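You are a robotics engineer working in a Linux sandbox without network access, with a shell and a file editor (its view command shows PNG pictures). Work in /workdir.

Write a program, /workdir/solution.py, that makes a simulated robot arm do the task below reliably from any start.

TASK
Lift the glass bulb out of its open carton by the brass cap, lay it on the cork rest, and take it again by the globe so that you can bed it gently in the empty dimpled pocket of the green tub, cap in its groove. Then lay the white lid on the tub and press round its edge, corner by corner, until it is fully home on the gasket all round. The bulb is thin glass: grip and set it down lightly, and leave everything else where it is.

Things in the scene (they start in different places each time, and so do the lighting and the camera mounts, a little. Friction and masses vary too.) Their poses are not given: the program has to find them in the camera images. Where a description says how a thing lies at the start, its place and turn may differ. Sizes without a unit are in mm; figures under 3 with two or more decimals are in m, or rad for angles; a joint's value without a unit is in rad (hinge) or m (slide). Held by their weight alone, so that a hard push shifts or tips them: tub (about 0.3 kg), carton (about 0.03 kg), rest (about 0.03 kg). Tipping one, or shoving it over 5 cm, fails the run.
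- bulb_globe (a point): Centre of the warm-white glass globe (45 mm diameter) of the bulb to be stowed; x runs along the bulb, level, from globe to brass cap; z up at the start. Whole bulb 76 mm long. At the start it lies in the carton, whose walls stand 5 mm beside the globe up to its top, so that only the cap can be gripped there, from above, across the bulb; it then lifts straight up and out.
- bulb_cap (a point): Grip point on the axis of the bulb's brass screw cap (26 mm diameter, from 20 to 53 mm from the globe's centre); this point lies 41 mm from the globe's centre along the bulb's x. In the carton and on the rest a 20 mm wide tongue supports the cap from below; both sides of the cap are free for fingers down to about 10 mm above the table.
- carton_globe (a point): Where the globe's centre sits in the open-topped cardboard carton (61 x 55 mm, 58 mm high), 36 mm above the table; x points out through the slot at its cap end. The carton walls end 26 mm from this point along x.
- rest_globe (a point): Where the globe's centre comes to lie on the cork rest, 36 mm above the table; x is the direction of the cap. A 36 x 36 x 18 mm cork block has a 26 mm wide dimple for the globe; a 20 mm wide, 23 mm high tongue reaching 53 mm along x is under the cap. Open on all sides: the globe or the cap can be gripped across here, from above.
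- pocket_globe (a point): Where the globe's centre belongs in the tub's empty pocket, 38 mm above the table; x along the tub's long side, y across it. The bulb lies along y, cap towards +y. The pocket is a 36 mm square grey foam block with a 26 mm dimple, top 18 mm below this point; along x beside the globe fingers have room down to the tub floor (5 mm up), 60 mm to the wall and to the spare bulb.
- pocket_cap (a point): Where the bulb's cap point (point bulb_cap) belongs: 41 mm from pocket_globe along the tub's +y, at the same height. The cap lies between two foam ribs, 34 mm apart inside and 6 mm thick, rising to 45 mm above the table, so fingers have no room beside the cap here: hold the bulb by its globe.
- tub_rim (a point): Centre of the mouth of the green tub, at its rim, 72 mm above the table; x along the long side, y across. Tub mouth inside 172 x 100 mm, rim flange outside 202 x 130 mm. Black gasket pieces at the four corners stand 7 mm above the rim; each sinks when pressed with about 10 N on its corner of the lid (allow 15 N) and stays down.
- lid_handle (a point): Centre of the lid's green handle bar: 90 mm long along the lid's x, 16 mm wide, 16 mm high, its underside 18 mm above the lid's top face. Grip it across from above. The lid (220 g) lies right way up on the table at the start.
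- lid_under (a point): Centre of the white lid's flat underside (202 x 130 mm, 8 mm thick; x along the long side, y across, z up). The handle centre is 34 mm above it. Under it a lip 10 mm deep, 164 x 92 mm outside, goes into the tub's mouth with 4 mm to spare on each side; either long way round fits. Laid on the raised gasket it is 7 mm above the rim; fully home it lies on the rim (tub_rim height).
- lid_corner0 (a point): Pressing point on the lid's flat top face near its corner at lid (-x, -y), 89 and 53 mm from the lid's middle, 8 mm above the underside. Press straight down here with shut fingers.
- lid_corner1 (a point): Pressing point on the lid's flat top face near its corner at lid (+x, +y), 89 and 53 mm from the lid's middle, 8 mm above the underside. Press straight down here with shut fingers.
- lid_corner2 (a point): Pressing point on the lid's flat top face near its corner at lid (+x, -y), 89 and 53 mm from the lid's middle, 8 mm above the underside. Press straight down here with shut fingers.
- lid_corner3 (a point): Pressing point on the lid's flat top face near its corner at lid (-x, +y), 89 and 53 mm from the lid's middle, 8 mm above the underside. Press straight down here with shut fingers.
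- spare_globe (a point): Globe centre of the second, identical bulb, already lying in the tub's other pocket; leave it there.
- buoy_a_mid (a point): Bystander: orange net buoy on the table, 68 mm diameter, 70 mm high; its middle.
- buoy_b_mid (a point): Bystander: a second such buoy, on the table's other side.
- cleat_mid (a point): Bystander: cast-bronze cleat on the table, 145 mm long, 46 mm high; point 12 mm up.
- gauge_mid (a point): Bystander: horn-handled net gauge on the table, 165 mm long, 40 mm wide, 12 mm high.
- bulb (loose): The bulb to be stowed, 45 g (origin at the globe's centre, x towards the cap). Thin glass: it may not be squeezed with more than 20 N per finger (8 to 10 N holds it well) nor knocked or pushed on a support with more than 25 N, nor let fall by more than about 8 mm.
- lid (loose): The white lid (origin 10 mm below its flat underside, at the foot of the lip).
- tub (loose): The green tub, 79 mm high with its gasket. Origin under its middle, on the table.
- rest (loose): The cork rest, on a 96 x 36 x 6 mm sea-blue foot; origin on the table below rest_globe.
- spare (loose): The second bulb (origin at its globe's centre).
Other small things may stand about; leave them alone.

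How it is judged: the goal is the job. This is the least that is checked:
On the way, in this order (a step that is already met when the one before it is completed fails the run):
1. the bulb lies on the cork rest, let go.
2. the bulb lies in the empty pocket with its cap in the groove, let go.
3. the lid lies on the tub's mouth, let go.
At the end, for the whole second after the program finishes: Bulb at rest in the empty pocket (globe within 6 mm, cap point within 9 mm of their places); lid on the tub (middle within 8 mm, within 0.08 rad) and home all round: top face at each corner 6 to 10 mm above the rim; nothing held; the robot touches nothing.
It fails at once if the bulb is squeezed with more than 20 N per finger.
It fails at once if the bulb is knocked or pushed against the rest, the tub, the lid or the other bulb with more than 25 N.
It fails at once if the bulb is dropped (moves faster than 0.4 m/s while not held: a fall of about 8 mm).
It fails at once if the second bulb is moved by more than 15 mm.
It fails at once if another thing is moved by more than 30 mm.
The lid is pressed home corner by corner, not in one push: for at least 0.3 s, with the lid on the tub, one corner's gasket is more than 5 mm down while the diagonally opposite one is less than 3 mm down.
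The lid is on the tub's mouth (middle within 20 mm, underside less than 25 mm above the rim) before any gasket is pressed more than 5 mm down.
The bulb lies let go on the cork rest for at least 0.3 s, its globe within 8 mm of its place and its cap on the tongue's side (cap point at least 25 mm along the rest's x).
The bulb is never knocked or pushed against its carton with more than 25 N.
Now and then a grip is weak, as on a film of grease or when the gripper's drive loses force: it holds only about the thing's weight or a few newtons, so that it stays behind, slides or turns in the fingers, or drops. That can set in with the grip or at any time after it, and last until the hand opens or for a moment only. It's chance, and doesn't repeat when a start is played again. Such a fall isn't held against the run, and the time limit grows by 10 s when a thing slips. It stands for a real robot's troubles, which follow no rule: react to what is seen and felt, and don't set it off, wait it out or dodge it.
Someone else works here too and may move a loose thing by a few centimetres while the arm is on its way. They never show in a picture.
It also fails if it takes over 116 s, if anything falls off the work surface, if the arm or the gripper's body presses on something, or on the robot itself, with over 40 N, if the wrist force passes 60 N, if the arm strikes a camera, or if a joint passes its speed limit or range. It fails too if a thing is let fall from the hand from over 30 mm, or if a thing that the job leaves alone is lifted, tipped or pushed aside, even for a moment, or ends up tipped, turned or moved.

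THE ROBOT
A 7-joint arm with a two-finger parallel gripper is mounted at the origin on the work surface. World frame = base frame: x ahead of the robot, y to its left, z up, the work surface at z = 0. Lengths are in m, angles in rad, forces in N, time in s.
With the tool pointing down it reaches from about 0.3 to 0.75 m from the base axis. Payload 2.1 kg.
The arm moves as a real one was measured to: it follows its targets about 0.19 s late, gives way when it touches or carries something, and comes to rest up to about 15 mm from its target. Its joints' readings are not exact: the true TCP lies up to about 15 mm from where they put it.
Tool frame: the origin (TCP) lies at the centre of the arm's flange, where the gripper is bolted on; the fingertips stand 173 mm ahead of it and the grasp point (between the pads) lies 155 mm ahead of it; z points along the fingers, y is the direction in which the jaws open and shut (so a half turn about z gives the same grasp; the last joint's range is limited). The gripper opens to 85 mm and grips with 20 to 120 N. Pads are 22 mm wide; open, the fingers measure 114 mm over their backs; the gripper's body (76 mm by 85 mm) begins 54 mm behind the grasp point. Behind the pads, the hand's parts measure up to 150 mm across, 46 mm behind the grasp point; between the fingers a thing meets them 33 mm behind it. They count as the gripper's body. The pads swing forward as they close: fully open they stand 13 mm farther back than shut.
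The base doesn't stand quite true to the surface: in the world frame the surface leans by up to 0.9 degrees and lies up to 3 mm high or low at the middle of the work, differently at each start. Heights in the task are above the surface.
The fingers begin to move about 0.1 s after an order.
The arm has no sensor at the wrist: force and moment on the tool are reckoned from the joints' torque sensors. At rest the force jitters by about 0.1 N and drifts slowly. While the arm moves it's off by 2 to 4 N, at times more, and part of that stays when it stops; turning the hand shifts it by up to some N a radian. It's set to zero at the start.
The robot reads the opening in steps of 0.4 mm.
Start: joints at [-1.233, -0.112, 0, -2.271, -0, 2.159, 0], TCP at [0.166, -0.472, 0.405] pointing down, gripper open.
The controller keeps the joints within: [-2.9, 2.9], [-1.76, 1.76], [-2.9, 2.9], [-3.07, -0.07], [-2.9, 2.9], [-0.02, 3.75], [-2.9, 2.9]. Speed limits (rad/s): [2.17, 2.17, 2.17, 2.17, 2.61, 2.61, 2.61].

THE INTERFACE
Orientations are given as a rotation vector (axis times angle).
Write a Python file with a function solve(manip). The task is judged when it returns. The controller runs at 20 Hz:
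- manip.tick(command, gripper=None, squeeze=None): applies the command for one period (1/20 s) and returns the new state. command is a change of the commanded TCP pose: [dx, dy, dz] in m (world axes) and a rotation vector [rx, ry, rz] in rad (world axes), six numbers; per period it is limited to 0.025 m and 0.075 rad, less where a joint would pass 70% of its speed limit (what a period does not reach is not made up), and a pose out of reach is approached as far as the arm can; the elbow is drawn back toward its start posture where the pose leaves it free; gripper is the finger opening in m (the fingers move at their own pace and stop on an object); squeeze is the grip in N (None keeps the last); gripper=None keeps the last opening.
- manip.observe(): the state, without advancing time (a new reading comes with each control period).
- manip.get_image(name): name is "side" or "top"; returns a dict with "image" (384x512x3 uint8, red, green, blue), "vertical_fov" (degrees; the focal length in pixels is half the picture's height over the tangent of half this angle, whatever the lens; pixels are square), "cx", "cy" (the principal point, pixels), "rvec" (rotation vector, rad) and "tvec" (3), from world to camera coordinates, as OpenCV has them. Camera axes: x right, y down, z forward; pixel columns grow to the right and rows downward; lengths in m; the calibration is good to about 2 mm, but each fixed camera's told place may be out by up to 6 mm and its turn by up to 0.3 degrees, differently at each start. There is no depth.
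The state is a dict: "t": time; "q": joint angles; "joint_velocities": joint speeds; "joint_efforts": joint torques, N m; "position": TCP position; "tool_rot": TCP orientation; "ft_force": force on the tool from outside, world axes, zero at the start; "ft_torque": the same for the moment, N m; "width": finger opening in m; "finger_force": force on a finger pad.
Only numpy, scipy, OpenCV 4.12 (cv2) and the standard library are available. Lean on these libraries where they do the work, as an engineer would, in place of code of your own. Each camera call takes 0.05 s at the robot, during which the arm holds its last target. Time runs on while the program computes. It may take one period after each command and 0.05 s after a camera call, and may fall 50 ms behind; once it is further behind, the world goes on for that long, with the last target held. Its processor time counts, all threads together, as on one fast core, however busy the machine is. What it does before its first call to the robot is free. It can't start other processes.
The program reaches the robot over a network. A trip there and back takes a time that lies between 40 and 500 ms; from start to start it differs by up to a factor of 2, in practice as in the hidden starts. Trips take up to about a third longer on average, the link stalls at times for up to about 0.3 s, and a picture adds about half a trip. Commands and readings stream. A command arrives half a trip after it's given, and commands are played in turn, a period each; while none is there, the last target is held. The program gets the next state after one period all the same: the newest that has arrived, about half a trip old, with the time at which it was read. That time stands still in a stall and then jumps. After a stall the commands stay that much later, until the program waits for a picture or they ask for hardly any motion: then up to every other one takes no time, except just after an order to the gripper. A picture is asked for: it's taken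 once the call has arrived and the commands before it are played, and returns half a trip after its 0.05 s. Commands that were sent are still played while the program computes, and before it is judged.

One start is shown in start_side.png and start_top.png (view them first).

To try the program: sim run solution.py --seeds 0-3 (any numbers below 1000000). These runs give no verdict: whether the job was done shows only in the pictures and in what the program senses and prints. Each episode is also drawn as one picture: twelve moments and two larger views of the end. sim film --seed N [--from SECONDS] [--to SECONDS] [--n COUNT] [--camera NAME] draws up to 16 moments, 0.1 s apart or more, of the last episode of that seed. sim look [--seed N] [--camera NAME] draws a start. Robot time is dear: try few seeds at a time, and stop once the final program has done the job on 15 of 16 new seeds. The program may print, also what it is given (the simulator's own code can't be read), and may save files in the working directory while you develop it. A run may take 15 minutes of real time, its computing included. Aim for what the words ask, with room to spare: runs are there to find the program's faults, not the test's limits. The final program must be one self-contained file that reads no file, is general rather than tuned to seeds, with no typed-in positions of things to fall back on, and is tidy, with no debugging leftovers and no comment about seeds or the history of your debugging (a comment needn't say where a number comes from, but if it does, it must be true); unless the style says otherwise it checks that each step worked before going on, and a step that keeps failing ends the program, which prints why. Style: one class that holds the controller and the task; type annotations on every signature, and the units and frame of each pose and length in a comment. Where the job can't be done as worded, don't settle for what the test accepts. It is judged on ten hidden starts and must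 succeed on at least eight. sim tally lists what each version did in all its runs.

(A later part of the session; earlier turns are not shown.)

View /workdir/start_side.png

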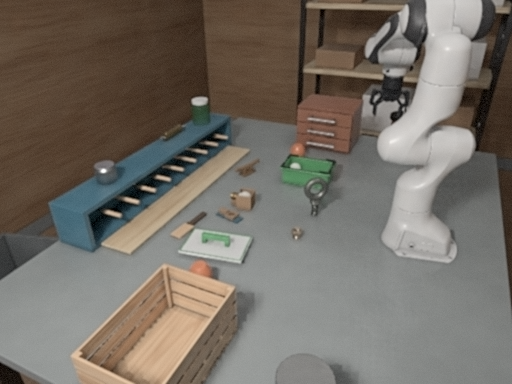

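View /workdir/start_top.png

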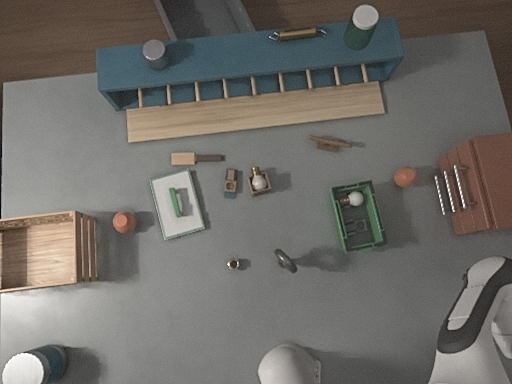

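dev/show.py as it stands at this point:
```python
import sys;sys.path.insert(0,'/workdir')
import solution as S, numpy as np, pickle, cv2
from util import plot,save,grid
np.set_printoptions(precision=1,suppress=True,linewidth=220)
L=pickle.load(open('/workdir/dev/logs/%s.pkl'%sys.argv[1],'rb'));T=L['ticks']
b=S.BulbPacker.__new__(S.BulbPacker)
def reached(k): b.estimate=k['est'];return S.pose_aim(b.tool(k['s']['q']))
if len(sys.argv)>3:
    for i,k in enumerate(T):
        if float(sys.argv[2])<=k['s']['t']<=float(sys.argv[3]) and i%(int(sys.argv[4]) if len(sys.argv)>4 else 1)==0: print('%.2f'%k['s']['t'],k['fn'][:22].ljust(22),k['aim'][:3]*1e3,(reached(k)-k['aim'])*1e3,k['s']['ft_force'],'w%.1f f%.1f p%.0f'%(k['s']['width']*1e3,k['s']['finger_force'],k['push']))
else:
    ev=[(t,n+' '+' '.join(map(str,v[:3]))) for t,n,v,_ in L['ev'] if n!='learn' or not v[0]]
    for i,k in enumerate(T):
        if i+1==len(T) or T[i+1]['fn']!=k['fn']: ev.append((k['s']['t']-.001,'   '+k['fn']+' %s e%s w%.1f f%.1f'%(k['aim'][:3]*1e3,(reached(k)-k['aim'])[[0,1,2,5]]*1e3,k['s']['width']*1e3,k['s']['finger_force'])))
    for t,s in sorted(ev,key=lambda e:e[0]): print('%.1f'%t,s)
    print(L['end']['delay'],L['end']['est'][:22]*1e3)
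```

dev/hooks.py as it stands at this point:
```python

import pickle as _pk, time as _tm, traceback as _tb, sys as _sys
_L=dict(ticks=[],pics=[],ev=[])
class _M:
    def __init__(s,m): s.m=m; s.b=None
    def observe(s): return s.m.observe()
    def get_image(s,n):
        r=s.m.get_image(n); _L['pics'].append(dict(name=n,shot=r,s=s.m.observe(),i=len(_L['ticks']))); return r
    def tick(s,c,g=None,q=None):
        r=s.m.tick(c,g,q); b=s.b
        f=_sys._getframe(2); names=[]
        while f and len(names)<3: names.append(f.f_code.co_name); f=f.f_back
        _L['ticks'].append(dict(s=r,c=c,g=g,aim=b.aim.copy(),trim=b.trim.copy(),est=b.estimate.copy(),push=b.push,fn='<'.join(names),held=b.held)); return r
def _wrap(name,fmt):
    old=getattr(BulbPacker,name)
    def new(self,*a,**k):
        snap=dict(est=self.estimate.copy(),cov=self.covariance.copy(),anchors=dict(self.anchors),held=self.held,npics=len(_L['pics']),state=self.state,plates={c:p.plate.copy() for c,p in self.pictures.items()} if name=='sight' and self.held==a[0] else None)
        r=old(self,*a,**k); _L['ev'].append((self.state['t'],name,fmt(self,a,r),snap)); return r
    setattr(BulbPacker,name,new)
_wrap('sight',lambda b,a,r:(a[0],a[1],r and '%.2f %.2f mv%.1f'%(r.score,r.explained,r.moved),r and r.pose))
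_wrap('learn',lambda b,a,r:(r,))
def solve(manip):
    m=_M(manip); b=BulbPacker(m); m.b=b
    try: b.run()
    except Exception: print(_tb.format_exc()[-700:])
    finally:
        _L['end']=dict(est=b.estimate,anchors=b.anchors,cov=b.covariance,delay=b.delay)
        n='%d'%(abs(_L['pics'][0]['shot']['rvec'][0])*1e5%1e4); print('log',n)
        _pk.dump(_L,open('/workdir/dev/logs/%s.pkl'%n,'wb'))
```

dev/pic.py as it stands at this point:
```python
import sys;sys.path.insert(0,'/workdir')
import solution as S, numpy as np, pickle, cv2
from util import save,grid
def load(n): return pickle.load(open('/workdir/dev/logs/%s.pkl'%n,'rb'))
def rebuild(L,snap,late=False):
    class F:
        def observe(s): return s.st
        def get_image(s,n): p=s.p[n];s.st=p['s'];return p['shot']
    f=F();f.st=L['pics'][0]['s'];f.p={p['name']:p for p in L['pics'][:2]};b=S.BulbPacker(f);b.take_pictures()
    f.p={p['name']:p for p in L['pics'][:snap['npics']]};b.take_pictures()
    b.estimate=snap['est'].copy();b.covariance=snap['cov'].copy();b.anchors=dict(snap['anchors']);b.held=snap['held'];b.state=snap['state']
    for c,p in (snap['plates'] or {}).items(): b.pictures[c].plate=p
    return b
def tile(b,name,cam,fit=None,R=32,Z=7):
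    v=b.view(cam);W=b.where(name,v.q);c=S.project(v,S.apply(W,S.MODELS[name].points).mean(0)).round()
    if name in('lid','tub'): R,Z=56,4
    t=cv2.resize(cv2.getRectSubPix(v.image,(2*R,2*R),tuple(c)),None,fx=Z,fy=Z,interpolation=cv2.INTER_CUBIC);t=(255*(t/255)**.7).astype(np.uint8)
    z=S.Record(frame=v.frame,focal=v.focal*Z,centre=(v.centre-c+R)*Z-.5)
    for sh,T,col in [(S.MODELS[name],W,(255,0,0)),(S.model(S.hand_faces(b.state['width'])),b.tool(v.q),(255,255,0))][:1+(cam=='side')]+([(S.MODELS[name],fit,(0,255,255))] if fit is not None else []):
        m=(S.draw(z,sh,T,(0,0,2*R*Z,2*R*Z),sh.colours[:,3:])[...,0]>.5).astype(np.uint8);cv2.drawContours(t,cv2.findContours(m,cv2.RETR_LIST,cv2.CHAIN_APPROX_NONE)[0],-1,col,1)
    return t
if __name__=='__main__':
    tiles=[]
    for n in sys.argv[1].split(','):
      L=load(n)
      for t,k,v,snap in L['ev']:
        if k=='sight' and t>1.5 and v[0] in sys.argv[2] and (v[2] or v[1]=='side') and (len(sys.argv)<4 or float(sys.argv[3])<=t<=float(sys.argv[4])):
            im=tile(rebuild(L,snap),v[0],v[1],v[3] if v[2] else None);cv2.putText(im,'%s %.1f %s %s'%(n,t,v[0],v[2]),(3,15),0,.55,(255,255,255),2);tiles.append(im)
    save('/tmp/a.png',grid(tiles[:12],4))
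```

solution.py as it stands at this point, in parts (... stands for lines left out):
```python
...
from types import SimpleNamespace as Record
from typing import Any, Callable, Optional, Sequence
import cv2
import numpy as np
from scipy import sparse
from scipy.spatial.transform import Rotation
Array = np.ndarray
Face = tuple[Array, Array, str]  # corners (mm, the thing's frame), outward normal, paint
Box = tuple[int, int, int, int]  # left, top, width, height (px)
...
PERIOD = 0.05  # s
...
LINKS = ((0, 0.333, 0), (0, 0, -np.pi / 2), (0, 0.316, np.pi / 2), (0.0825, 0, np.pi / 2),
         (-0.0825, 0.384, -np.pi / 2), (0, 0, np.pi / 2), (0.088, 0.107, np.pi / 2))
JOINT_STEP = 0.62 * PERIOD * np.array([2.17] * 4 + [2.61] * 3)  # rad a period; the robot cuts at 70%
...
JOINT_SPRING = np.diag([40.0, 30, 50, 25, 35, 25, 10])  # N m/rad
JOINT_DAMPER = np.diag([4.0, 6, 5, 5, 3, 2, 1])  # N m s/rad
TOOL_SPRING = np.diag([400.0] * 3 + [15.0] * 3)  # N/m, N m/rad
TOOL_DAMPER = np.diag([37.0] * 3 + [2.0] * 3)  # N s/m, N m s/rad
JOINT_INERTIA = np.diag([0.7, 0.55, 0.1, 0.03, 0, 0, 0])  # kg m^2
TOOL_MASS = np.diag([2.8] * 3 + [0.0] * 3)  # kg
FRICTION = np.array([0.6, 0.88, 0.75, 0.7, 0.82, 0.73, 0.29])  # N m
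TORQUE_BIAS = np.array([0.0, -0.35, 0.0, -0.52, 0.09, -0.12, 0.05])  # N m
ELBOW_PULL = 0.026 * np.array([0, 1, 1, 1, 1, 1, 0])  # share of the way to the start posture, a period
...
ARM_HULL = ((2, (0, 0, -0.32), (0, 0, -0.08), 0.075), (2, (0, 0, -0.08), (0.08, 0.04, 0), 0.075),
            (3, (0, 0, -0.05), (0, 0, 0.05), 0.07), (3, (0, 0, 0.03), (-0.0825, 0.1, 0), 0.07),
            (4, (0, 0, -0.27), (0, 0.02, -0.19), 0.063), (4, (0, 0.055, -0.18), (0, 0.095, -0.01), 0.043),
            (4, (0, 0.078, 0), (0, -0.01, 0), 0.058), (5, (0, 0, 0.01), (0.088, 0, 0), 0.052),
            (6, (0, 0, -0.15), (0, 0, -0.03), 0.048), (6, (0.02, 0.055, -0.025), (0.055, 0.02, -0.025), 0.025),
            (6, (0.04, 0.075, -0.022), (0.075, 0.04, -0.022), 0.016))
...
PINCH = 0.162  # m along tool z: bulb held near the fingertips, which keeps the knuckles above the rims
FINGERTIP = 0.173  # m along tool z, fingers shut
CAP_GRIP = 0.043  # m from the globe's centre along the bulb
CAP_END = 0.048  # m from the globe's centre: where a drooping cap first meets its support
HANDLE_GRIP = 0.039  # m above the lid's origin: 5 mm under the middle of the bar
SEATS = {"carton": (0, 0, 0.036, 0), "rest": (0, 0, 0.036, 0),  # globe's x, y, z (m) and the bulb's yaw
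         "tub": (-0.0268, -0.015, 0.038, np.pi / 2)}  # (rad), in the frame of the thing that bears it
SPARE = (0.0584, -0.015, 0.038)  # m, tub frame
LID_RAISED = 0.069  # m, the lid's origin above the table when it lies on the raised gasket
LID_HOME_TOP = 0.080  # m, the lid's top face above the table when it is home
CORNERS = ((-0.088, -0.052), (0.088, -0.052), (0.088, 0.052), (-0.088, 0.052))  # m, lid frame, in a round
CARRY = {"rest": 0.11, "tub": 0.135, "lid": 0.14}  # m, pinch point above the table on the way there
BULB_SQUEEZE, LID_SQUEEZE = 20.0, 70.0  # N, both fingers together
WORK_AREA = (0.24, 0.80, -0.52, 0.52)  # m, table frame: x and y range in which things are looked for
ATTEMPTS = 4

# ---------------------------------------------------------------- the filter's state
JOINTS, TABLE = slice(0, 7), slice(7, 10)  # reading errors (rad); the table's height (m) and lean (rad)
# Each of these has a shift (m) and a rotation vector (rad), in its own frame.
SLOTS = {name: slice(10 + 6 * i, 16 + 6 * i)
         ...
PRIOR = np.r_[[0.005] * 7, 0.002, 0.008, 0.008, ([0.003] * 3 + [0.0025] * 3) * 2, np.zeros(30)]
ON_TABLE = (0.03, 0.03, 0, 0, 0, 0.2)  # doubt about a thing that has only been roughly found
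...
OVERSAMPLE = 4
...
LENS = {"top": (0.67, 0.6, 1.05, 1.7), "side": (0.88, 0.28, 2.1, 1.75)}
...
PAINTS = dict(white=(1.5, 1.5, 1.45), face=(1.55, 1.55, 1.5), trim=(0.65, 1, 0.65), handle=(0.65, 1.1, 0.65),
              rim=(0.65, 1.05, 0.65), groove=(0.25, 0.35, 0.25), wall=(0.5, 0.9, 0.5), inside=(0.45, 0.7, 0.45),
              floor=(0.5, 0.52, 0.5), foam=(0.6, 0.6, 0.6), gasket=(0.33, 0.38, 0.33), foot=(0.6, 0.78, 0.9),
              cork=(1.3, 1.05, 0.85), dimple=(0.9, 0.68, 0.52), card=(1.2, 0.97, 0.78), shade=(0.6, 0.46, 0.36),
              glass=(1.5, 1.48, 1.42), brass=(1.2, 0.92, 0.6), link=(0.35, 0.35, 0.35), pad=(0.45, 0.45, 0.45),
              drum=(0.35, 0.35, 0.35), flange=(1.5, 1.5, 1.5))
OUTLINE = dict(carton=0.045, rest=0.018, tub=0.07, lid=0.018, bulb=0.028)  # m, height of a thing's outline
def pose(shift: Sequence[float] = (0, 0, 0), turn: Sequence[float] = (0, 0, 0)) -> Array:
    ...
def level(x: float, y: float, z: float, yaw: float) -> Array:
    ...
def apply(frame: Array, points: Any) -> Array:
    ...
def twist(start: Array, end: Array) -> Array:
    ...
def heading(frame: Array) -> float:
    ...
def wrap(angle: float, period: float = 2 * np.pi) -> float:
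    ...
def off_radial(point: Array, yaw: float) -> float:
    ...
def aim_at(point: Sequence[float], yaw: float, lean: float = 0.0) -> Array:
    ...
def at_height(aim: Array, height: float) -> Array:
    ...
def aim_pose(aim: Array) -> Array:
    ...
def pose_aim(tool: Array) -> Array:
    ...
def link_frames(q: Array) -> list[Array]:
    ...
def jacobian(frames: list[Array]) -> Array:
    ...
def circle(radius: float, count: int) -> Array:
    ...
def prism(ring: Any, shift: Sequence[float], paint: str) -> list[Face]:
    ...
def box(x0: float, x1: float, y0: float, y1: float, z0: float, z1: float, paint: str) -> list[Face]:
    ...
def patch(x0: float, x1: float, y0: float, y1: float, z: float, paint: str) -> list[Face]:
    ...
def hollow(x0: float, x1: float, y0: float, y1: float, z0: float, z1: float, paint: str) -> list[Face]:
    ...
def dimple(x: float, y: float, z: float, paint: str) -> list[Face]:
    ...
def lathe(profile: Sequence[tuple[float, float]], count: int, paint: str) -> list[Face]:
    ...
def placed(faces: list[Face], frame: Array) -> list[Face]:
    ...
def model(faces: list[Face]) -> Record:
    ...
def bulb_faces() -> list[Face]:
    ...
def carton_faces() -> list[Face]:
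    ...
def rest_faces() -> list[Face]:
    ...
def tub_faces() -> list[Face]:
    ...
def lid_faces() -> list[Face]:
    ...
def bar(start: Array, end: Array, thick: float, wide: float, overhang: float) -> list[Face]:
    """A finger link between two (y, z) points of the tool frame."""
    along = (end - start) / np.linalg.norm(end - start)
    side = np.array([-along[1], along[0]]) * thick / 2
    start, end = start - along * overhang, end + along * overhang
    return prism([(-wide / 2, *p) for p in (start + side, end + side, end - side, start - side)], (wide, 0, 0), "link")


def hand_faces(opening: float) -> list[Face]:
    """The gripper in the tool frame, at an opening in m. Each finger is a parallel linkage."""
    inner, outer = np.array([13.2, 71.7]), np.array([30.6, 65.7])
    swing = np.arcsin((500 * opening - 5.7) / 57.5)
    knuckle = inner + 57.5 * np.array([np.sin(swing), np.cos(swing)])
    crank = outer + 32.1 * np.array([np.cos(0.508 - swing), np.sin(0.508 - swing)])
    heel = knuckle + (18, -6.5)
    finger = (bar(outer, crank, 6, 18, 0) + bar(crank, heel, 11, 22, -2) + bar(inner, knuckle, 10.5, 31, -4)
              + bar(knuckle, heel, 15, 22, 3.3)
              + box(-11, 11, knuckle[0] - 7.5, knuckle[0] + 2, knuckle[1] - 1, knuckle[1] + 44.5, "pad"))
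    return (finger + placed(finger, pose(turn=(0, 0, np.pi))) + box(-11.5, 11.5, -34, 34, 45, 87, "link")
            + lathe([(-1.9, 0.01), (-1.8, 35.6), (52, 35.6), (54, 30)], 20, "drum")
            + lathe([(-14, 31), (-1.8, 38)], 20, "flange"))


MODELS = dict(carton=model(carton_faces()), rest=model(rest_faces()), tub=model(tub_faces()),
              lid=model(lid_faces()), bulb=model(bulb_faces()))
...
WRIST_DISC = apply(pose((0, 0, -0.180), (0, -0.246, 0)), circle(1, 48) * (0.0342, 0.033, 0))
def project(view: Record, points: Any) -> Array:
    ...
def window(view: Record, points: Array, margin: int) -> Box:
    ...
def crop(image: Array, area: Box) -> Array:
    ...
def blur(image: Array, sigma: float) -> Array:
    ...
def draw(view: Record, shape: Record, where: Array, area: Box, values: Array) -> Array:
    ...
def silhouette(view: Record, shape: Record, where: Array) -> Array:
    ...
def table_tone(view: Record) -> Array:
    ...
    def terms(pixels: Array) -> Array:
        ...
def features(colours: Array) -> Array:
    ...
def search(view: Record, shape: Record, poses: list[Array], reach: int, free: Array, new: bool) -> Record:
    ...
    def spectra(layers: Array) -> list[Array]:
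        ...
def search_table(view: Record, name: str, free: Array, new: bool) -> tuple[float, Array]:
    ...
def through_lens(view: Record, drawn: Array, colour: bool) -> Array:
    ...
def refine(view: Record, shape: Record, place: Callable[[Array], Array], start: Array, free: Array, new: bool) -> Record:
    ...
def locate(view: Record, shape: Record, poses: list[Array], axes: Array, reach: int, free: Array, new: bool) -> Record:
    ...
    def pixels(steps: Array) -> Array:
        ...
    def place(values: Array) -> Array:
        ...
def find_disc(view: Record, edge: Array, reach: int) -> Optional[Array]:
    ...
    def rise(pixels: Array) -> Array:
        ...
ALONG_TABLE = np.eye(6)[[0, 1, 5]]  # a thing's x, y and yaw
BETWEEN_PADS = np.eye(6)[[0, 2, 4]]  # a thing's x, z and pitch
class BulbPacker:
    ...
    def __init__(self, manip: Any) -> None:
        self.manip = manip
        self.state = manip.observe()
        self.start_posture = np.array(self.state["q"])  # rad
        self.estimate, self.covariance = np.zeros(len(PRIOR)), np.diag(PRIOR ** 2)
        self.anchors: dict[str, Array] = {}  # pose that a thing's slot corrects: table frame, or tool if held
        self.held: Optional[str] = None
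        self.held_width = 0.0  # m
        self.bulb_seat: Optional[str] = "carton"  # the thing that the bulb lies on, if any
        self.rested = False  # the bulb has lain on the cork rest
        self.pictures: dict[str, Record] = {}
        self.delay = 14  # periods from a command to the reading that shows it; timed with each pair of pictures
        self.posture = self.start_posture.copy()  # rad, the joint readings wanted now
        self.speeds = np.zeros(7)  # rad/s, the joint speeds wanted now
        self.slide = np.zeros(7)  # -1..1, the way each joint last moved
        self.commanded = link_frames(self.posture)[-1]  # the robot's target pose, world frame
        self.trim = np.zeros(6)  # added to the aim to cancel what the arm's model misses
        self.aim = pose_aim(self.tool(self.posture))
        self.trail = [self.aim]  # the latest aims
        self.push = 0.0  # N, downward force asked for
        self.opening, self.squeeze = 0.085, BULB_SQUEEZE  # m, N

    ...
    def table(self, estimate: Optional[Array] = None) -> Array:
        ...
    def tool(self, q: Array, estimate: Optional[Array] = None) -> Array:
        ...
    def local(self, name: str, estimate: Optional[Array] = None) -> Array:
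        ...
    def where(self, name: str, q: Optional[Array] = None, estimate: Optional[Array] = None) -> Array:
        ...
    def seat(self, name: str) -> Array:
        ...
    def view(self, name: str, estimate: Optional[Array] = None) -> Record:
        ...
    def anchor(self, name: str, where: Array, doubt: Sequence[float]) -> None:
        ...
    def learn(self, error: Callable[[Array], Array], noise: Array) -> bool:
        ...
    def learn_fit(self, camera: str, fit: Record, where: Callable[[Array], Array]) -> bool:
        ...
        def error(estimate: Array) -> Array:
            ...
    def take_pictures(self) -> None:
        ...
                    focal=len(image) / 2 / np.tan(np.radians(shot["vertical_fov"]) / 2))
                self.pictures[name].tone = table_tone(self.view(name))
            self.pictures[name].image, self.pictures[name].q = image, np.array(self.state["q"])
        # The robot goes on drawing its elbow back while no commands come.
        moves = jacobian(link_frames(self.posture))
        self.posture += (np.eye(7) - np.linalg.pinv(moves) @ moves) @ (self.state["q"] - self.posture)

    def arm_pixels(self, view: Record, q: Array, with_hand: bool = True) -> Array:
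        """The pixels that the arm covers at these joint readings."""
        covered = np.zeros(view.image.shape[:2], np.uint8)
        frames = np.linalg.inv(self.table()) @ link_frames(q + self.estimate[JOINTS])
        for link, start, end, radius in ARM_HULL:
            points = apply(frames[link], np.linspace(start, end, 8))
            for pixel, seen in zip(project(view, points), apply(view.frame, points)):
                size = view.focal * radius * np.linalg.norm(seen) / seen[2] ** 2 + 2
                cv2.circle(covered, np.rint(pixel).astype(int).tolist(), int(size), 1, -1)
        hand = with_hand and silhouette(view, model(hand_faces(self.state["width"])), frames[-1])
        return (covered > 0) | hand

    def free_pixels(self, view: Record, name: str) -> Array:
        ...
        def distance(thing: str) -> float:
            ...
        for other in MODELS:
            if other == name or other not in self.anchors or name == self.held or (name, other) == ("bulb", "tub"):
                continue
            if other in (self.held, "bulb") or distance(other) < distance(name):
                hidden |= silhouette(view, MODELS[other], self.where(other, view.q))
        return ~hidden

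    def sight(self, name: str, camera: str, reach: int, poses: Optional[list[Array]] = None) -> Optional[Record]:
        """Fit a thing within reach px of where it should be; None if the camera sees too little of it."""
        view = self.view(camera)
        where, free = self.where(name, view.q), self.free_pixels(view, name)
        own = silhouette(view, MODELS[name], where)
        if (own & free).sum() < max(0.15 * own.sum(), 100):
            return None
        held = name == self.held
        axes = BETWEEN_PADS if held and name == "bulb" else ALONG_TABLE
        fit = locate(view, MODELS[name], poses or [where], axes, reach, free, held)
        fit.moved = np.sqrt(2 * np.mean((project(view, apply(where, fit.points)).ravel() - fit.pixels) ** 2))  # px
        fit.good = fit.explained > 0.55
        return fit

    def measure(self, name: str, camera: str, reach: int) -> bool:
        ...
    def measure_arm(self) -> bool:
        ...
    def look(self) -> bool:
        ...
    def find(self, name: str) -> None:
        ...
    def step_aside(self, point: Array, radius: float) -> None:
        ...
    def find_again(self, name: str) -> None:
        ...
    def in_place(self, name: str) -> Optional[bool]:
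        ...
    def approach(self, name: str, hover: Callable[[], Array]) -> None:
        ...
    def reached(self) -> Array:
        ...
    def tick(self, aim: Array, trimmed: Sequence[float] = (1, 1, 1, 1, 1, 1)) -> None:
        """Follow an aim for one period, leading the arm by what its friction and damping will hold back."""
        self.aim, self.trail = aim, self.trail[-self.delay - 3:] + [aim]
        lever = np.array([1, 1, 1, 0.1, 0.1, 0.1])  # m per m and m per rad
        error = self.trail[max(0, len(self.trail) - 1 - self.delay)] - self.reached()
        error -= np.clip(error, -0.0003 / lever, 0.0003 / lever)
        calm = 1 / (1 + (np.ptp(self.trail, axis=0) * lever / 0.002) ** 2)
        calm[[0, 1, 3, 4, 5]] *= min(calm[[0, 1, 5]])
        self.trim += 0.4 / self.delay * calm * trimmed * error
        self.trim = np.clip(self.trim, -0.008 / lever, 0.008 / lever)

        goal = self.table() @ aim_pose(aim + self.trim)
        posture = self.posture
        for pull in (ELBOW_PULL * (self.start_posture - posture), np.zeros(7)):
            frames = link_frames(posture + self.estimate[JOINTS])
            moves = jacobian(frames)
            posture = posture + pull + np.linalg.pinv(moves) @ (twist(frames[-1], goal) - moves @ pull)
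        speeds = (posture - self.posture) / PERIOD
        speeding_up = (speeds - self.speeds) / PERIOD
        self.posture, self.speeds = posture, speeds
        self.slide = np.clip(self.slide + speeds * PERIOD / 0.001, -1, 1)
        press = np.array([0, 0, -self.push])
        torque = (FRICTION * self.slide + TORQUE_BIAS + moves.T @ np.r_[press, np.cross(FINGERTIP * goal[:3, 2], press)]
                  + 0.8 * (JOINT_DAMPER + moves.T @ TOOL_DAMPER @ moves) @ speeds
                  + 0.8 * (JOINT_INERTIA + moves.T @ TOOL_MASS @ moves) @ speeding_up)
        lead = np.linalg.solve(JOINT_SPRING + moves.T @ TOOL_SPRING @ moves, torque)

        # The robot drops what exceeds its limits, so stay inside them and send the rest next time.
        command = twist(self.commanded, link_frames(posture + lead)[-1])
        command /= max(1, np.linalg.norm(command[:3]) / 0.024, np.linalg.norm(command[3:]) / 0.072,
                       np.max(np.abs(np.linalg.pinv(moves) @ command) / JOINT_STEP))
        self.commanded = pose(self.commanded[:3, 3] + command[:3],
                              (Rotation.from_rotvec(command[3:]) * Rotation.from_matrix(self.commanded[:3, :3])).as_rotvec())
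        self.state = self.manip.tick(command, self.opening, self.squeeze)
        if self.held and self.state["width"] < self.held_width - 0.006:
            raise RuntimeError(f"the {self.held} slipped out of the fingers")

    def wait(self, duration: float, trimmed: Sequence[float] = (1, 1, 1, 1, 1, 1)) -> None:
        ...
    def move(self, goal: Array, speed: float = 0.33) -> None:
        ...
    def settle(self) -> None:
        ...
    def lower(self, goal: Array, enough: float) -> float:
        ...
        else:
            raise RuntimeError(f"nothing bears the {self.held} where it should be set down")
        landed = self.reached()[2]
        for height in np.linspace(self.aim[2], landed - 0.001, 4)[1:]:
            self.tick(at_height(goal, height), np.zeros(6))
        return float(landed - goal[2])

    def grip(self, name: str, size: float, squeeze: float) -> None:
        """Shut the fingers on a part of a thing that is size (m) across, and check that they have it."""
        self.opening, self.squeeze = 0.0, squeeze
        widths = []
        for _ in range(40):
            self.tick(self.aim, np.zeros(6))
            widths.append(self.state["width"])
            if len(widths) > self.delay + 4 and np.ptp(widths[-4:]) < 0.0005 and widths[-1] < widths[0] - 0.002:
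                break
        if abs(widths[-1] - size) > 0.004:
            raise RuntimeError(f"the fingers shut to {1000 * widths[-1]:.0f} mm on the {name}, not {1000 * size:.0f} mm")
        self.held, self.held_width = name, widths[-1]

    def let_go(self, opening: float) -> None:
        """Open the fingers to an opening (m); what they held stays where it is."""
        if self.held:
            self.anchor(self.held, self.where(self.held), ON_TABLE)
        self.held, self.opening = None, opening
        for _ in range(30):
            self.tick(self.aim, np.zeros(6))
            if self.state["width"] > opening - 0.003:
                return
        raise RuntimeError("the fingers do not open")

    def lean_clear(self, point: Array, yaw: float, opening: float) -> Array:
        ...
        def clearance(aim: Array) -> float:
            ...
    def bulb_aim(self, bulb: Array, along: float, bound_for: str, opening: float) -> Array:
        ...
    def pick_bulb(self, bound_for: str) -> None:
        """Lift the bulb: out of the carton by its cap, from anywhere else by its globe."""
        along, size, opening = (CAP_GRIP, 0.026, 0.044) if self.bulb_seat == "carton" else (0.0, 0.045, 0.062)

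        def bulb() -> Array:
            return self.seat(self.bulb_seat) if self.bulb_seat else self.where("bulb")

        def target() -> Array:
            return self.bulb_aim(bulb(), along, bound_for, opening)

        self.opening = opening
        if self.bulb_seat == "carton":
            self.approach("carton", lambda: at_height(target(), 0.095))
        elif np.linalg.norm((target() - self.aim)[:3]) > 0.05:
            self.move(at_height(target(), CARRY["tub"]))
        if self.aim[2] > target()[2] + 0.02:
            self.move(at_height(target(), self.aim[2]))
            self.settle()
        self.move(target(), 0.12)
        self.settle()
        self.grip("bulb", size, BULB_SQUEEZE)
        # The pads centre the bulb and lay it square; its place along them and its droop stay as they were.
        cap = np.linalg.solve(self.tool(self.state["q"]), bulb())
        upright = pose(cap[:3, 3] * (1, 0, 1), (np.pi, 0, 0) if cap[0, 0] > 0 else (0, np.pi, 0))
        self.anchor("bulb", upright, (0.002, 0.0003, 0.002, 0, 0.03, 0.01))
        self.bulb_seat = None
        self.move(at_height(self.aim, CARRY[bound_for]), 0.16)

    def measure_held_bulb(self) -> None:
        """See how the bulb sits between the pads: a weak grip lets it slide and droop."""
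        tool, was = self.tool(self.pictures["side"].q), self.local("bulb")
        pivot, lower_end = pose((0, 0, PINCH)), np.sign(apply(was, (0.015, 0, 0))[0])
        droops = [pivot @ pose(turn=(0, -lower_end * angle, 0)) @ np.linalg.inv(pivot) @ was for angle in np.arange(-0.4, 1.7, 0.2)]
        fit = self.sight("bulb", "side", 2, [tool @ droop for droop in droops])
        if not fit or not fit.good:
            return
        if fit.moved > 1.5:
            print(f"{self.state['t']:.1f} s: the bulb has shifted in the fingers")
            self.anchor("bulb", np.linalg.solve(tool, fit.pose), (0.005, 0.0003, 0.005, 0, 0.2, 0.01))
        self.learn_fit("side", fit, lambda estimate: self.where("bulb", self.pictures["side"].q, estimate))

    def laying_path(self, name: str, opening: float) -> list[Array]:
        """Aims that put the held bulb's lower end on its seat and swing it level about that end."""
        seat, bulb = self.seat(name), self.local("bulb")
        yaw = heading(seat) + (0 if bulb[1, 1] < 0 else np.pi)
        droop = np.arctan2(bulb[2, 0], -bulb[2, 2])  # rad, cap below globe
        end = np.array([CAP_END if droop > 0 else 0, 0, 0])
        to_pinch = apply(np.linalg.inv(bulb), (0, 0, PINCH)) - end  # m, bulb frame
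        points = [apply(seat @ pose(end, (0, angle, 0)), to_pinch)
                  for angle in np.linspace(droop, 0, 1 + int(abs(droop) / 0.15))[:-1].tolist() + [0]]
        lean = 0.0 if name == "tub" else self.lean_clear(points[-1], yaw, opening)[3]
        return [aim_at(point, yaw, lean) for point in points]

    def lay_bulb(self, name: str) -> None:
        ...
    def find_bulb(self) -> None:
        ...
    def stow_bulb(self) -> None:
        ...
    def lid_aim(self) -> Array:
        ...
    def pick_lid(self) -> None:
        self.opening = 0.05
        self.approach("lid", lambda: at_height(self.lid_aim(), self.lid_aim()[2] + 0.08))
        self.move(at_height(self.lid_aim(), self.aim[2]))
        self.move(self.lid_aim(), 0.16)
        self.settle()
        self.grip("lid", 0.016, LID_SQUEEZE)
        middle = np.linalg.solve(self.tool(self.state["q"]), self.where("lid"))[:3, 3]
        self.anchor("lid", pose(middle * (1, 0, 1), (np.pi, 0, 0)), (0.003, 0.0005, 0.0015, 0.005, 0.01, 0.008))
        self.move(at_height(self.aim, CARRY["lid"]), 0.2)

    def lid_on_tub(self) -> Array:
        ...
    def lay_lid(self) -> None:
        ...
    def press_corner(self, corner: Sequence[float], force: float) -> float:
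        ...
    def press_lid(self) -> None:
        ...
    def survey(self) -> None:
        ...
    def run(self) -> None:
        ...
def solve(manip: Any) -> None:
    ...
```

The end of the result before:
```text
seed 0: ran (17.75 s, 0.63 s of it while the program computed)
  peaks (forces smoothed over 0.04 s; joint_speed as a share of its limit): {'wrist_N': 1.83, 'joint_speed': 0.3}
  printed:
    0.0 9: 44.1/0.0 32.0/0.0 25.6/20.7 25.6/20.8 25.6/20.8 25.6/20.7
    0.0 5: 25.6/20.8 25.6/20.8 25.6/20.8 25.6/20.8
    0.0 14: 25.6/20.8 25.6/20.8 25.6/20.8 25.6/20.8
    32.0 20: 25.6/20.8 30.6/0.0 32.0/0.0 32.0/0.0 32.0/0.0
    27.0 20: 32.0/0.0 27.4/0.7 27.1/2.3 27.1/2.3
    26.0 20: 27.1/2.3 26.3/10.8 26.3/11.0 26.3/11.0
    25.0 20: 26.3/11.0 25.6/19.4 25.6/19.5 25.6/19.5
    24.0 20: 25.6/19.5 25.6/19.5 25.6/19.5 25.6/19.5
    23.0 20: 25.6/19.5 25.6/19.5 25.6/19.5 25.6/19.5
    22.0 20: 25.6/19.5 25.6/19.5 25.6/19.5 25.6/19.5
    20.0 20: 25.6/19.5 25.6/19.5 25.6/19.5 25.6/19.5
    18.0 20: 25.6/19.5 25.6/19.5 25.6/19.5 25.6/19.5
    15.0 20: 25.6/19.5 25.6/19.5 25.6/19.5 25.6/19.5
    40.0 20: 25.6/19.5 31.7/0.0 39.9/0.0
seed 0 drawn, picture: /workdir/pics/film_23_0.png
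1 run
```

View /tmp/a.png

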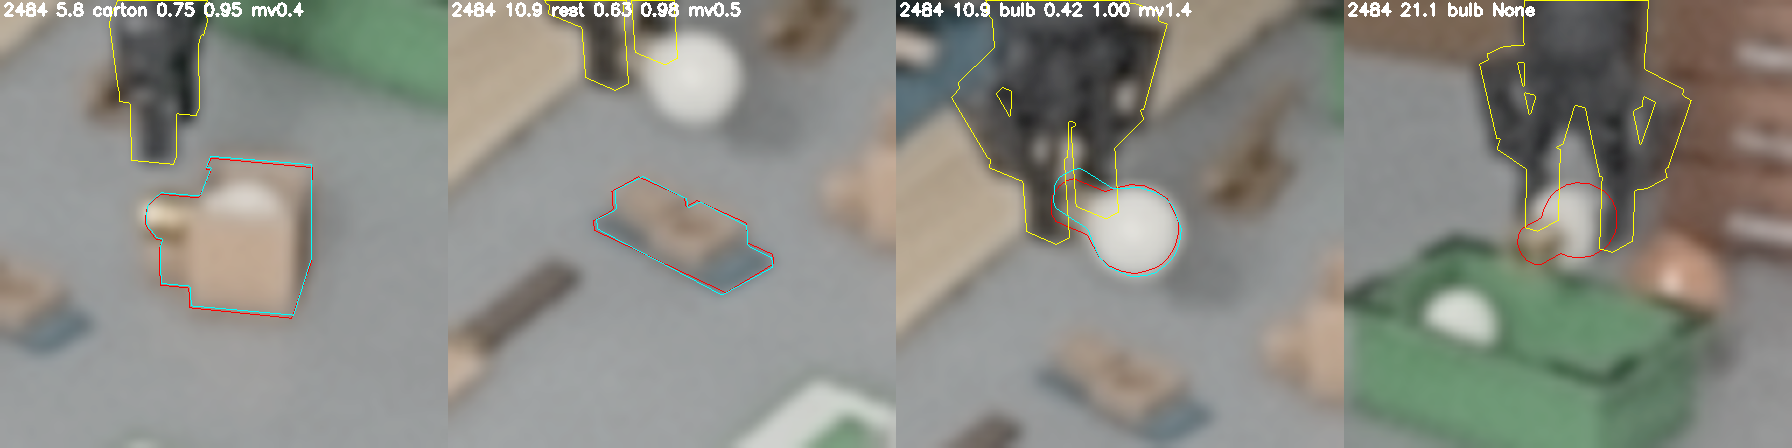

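```bash
cd /workdir; python3 - <<'E'
s=open('solution.py').read()
a=s.index("    def grip(self");b=s.index("    def let_go")
s=s[:a]+'''    def set_fingers(self, opening: float) -> None:
        """Order an opening (m) and wait until the readings show that the fingers have stopped."""
        self.opening, widths = opening, []
        while len(widths) < self.delay + 3 or np.ptp(widths[-3:]) > 0.0005 and len(widths) < 50:
            read = self.state["t"]
            self.tick(self.aim, np.zeros(6))
            if self.state["t"] > read:
                widths.append(self.state["width"])

    def grip_bulb(self, size: float) -> None:
        """Grip a part of the bulb that is size (m) across.

        Even the least squeeze would break the glass, so the force is set through the opening, in steps
        that stay harmless if the drive is weak for a while and then recovers.
        """
        self.set_fingers(size + 0.001)
        while self.state["finger_force"] < 0.2 and self.opening > size - 0.002:
            self.set_fingers(self.opening - 0.0006)
        least = self.opening - 0.0012
        while self.state["finger_force"] < BULB_FORCE - 1 and self.opening > least:
            self.set_fingers(max(least, self.opening - (BULB_FORCE - self.state["finger_force"]) / PAD_STIFFNESS))
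        if self.state["finger_force"] < BULB_FORCE / 2:
            raise RuntimeError(f"the grip on the bulb is only {self.state['finger_force']:.1f} N")
        self.held = "bulb"

    def grip_lid(self) -> None:
        self.squeeze = LID_SQUEEZE
        self.set_fingers(0.0)
        if abs(self.state["width"] - 0.016) > 0.004 or self.state["finger_force"] < LID_SQUEEZE / 4:
            raise RuntimeError(f"the fingers shut to {1000 * self.state['width']:.0f} mm with "
                               f"{self.state['finger_force']:.0f} N, which is no grip on the lid's handle")
        self.held = "lid"

'''+s[b:]
s=s.replace('self.grip("bulb", size, BULB_SQUEEZE)','self.grip_bulb(size)').replace('self.grip("lid", 0.016, LID_SQUEEZE)','self.grip_lid()')
s=s.replace('BULB_SQUEEZE, LID_SQUEEZE = 20.0, 70.0  # N, both fingers together','LEAST_SQUEEZE, LID_SQUEEZE, BULB_FORCE = 20.0, 50.0, 9.5  # N on each finger\nPAD_STIFFNESS = 8600.0  # N on each finger per m that the ordered opening is too small').replace("0.085, BULB_SQUEEZE","0.085, LEAST_SQUEEZE")
s=s.replace("        self.held_width = 0.0  # m\n","        self.slack = 0  # readings in a row without any force on the pads\n")
s=s.replace('''        if self.held and self.state["width"] < self.held_width - 0.006:
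''','''        self.slack = self.slack + 1 if self.state["finger_force"] < 0.05 or self.state["width"] < 0.008 else 0
        if self.held and self.slack > 3:
''')
s=s.replace("        self.held, self.opening = None, opening\n","        self.held, self.opening, self.squeeze = None, opening, LEAST_SQUEEZE\n")
# hand split for the in-hand view
s=s.replace('''def hand_faces(opening: float) -> list[Face]:
    """The gripper in the tool frame, at an opening in m. Each finger is a parallel linkage."""''','''def finger_faces(opening: float, side: float) -> list[Face]:
    """The finger on one side (sign of tool y) at an opening in m, in the tool frame: a parallel linkage."""''')
s=s.replace('''    return (finger + placed(finger, pose(turn=(0, 0, np.pi))) + box(''','''    return finger if side > 0 else placed(finger, pose(turn=(0, 0, np.pi)))


def hand_faces(opening: float) -> list[Face]:
    """The gripper at an opening in m, in the tool frame."""
    return (finger_faces(opening, 1) + finger_faces(opening, -1) + box(''')
s=s.replace('''def arm_pixels(self, view: Record, q: Array, with_hand: bool = True)''','''def arm_pixels(self, view: Record, q: Array)''')
s=s.replace('''        hand = with_hand and silhouette(view, model(hand_faces(self.state["width"])), frames[-1])
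        return (covered > 0) | hand''','''        return (covered > 0) | silhouette(view, model(hand_faces(self.state["width"])), frames[-1])''')
s=s.replace('''def sight(self, name: str, camera: str, reach: int, poses: Optional[list[Array]] = None)''','''def sight(self, name: str, camera: str, reach: int)''')
s=s.replace('''        held = name == self.held
        axes = BETWEEN_PADS if held and name == "bulb" else ALONG_TABLE
        fit = locate(view, MODELS[name], poses or [where], axes, reach, free, held)
''','''        fit = locate(view, MODELS[name], [where], ALONG_TABLE, reach, free, name == self.held)
''')
a=s.index("    def measure_held_bulb");b=s.index("    def laying_path")
s=s[:a]+'''    def sight_held_bulb(self) -> Record:
        """Fit the bulb between the pads in the side picture, at any droop about the pinch point."""
        side = self.view("side")
        tool, was = self.tool(side.q), self.local("bulb")
        near = np.sign(np.linalg.inv(side.frame @ tool)[1, 3])
        hand, whole = model(hand_faces(self.state["width"])), (0, 0, *side.image.shape[1::-1])
        area = left, top, width, height = window(side, apply(tool, hand.points), 4)
        drawn = blur(draw(side, hand, tool, area, hand.colours * hand.colours[:, 3:]), 0.9)
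        side.plate = crop(side.plate, whole)
        side.plate[top:top + height, left:left + width] = (crop(side.plate, area) * (1 - drawn[..., 3:])
                                                           + crop(side.tone, area) * drawn[..., :3])
        free = ~silhouette(side, model(finger_faces(self.state["width"], near)), tool)
        pinch, heavy_side = pose((0, 0, PINCH)), np.sign(apply(was, (0.015, 0, 0))[0])
        droops = [tool @ pinch @ pose(turn=(0, -heavy_side * angle, 0)) @ np.linalg.inv(pinch) @ was
                  for angle in np.arange(-0.4, 1.7, 0.2)]
        return locate(side, MODELS["bulb"], droops, BETWEEN_PADS, 2, free, True)

    def measure_held_bulb(self) -> None:
        """See how the bulb sits between the pads: a weak grip lets it slide and droop."""
        fit, q = self.sight_held_bulb(), self.pictures["side"].q
        if fit.explained > 0.7 and not self.learn_fit("side", fit, lambda estimate: self.where("bulb", q, estimate)):
            print(f"{self.state['t']:.1f} s: the bulb has shifted in the fingers")
            self.anchor("bulb", np.linalg.solve(self.tool(q), fit.pose), (0.002, 0.0003, 0.002, 0, 0.1, 0.01))

'''+s[b:]
open('solution.py','w').write(s)
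s=open('dev/hooks.py').read()
s=s.replace("if name=='sight' and self.held==a[0] else None","if name=='sight_held_bulb' or name=='sight' and self.held==a[0] else None")
s=s.replace("_wrap('learn'","_wrap('sight_held_bulb',lambda b,a,r:('bulb','side','%.2f %.2f'%(r.score,r.explained)+' %s'%(np.linalg.solve(b.where('bulb'),r.pose)[:3][[0,2,2],[3,3,0]]*1e3).round(0),r.pose))\n_wrap('learn'")
open('dev/hooks.py','w').write(s)
E
sed -i "s/k=='sight' and/k[:5]=='sight' and/" dev/pic.py
cat solution.py dev/hooks.py > dev/traced.py; cat >> dev/traced.py <<'E'
_g=BulbPacker.grip_bulb
def g(s,size):
    if size>.03: s.look(); s.sight('bulb','side',3)
    _g(s,size)
BulbPacker.grip_bulb=g
_l=BulbPacker.lay_bulb
def l(s,n):
    s.look(); s.sight_held_bulb(); _l(s,n)
BulbPacker.lay_bulb=l
E
sim run dev/traced.py --seeds 0; cd dev;  python3 show.py 2484 | grep -v "settle\|wait"; python3 pic.py 2484 bulb,lid,tub
```

View /tmp/a.png

```text
seed 0: ran (31.26 s, 1.53 s of it while the program computed)
  peaks (forces smoothed over 0.04 s; joint_speed as a share of its limit): {'wrist_N': 3.5, 'joint_speed': 0.52}
  printed:
    15.6 s: the bulb met the rest +0.6 mm from the expected height
    29.6 s: the bulb met the tub +6.1 mm from the expected height
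    Traceback (most recent call last):
      File "/workdir/dev/traced.py", line 1168, in solve
        try: b.run()
             ~~~~~^^
      File "/workdir/dev/traced.py", line 1135, in run
        self.stow_bulb()
        ~~~~~~~~~~~~~~^^
      File "/workdir/dev/traced.py", line 1060, in stow_bulb
        self.lay_bulb("tub")
        ~~~~~~~~~~~~~^^^^^^^
      File "/workdir/dev/traced.py", line 1181, in l
        s.look(); s.sight_held_bulb(); _l(s,n)
                                       ~~^^^^^
      File "/workdir/dev/traced.py", line 1036, in lay_bulb
        raise RuntimeError(f"the bulb does not go down onto its seat on the {name}")
    RuntimeError: the bulb does not go down onto its seat on the tub
    
    log 2484
seed 0 drawn, picture: /workdir/pics/film_24_0.png
1 run
0.5 sight tub top 0.86 0.94 mv3.4
0.5 sight lid top 0.73 0.95 mv2.5
0.5 sight carton top 0.53 0.88 mv0.5
0.5 sight rest top 0.51 0.85 mv0.7
0.5 sight tub side 0.86 0.96 mv2.5
0.5 sight lid side 0.77 0.95 mv2.5
0.5 sight carton side 0.74 0.94 mv0.3
0.5 sight rest side 0.69 0.98 mv0.5
2.9    move<survey<run [ 496.8 -153.4  135. ] e[ -2.4 -13.1   4.   -2. ] w60.2 f0.0
5.4    move<approach<pick_bulb [553.7  11.1  95. ] e[ -2.6  -7.2   3.2 -67.2] w44.1 f0.0
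6.2 sight carton top None
6.2 sight carton side 0.75 0.95 mv0.3
6.5    move<pick_bulb<stow_bulb [552.8  10.3  95.2] e[-0.3 -1.6 -0.3 -5.3] w44.1 f0.0
7.8    move<pick_bulb<stow_bulb [552.8  10.3  36. ] e[-1.1 -0.1  6.7 -1.8] w44.1 f0.0
9.0    set_fingers<grip_bulb<g [552.8  10.3  36. ] e[ 1.4 -0.4  0.4 -2.5] w26.3 f9.4
9.9    move<pick_bulb<stow_bulb [552.8  10.3 110. ] e[  0.6   0.5 -11.6  -2.1] w26.3 f9.3
10.8 sight_held_bulb bulb side 0.68 0.99 [  1.  -2. -55.]
11.7    move<approach<lay_bulb [645.9  69.2 110. ] e[-15.2  -9.5   2.7  71.7] w26.3 f9.3
12.5 sight rest top None
12.5 sight rest side 0.63 0.98 mv0.4
12.5 sight_held_bulb bulb side 0.67 1.00 [ -1.  -3. 119.]
12.8    move<lay_bulb<l [647.3  69.5 109.4] e[-2.8  1.  -2.9  0.1] w26.3 f9.3
13.6    move<lower<lay_bulb [647.3  69.5  51.3] e[-1.6  0.6 12.4 -1. ] w26.3 f9.3
15.6    lower<lay_bulb<l [647.3  69.5  36.9] e[-0.4  0.2  1.  -2.1] w26.3 f10.8
16.1    let_go<lay_bulb<l [647.3  69.5  36.9] e[-0.1  0.2  1.9 -2.1] w61.2 f0.0
17.1    move<pick_bulb<stow_bulb [603.6  80.9  36. ] e[16.4 -3.9 -2.9  3.5] w61.9 f0.0
19.1 sight bulb side 0.25 0.99 mv0.6
21.1    set_fingers<grip_bulb<g [603.2  81.1  35.7] e[ 0.3 -0.3  0.3  1.4] w44.1 f12.4
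22.2    move<pick_bulb<stow_bulb [603.2  81.1 135. ] e[ 0.8 -0.5 -7.9  1.4] w44.1 f12.5
23.0 sight_held_bulb bulb side 0.35 0.98 [  6.  -2. -92.]
25.3    move<approach<lay_bulb [ 530.4 -304.7  135. ] e[  4.3   8.8  -0.6 -56.6] w44.1 f12.4
26.1 sight tub top None
26.1 sight tub side 0.85 0.96 mv0.1
26.1 sight_held_bulb bulb side 1.09 0.96 [  9.   2. -75.]
26.7    move<lay_bulb<l [ 530.5 -306.9  135.2] e[ 1.   3.6 -0.6 -0.9] w44.1 f12.4
27.6    move<lower<lay_bulb [ 530.5 -306.9   51.9] e[-0.5  0.9 34.2  1.3] w44.1 f12.4
29.6    lower<lay_bulb<l [ 530.5 -306.9   43. ] e[ 0.5 -2.   0.3 -0.9] w44.1 f12.6
6 [-5.   4.2  1.6 -2.9  5.7 -0.8  0.4  0.6 12.1  6.4  0.5  0.7  1.  -0.6 -1.  -3.9 -1.8 -1.7 -2.6  3.1  1.2  1.7]
```

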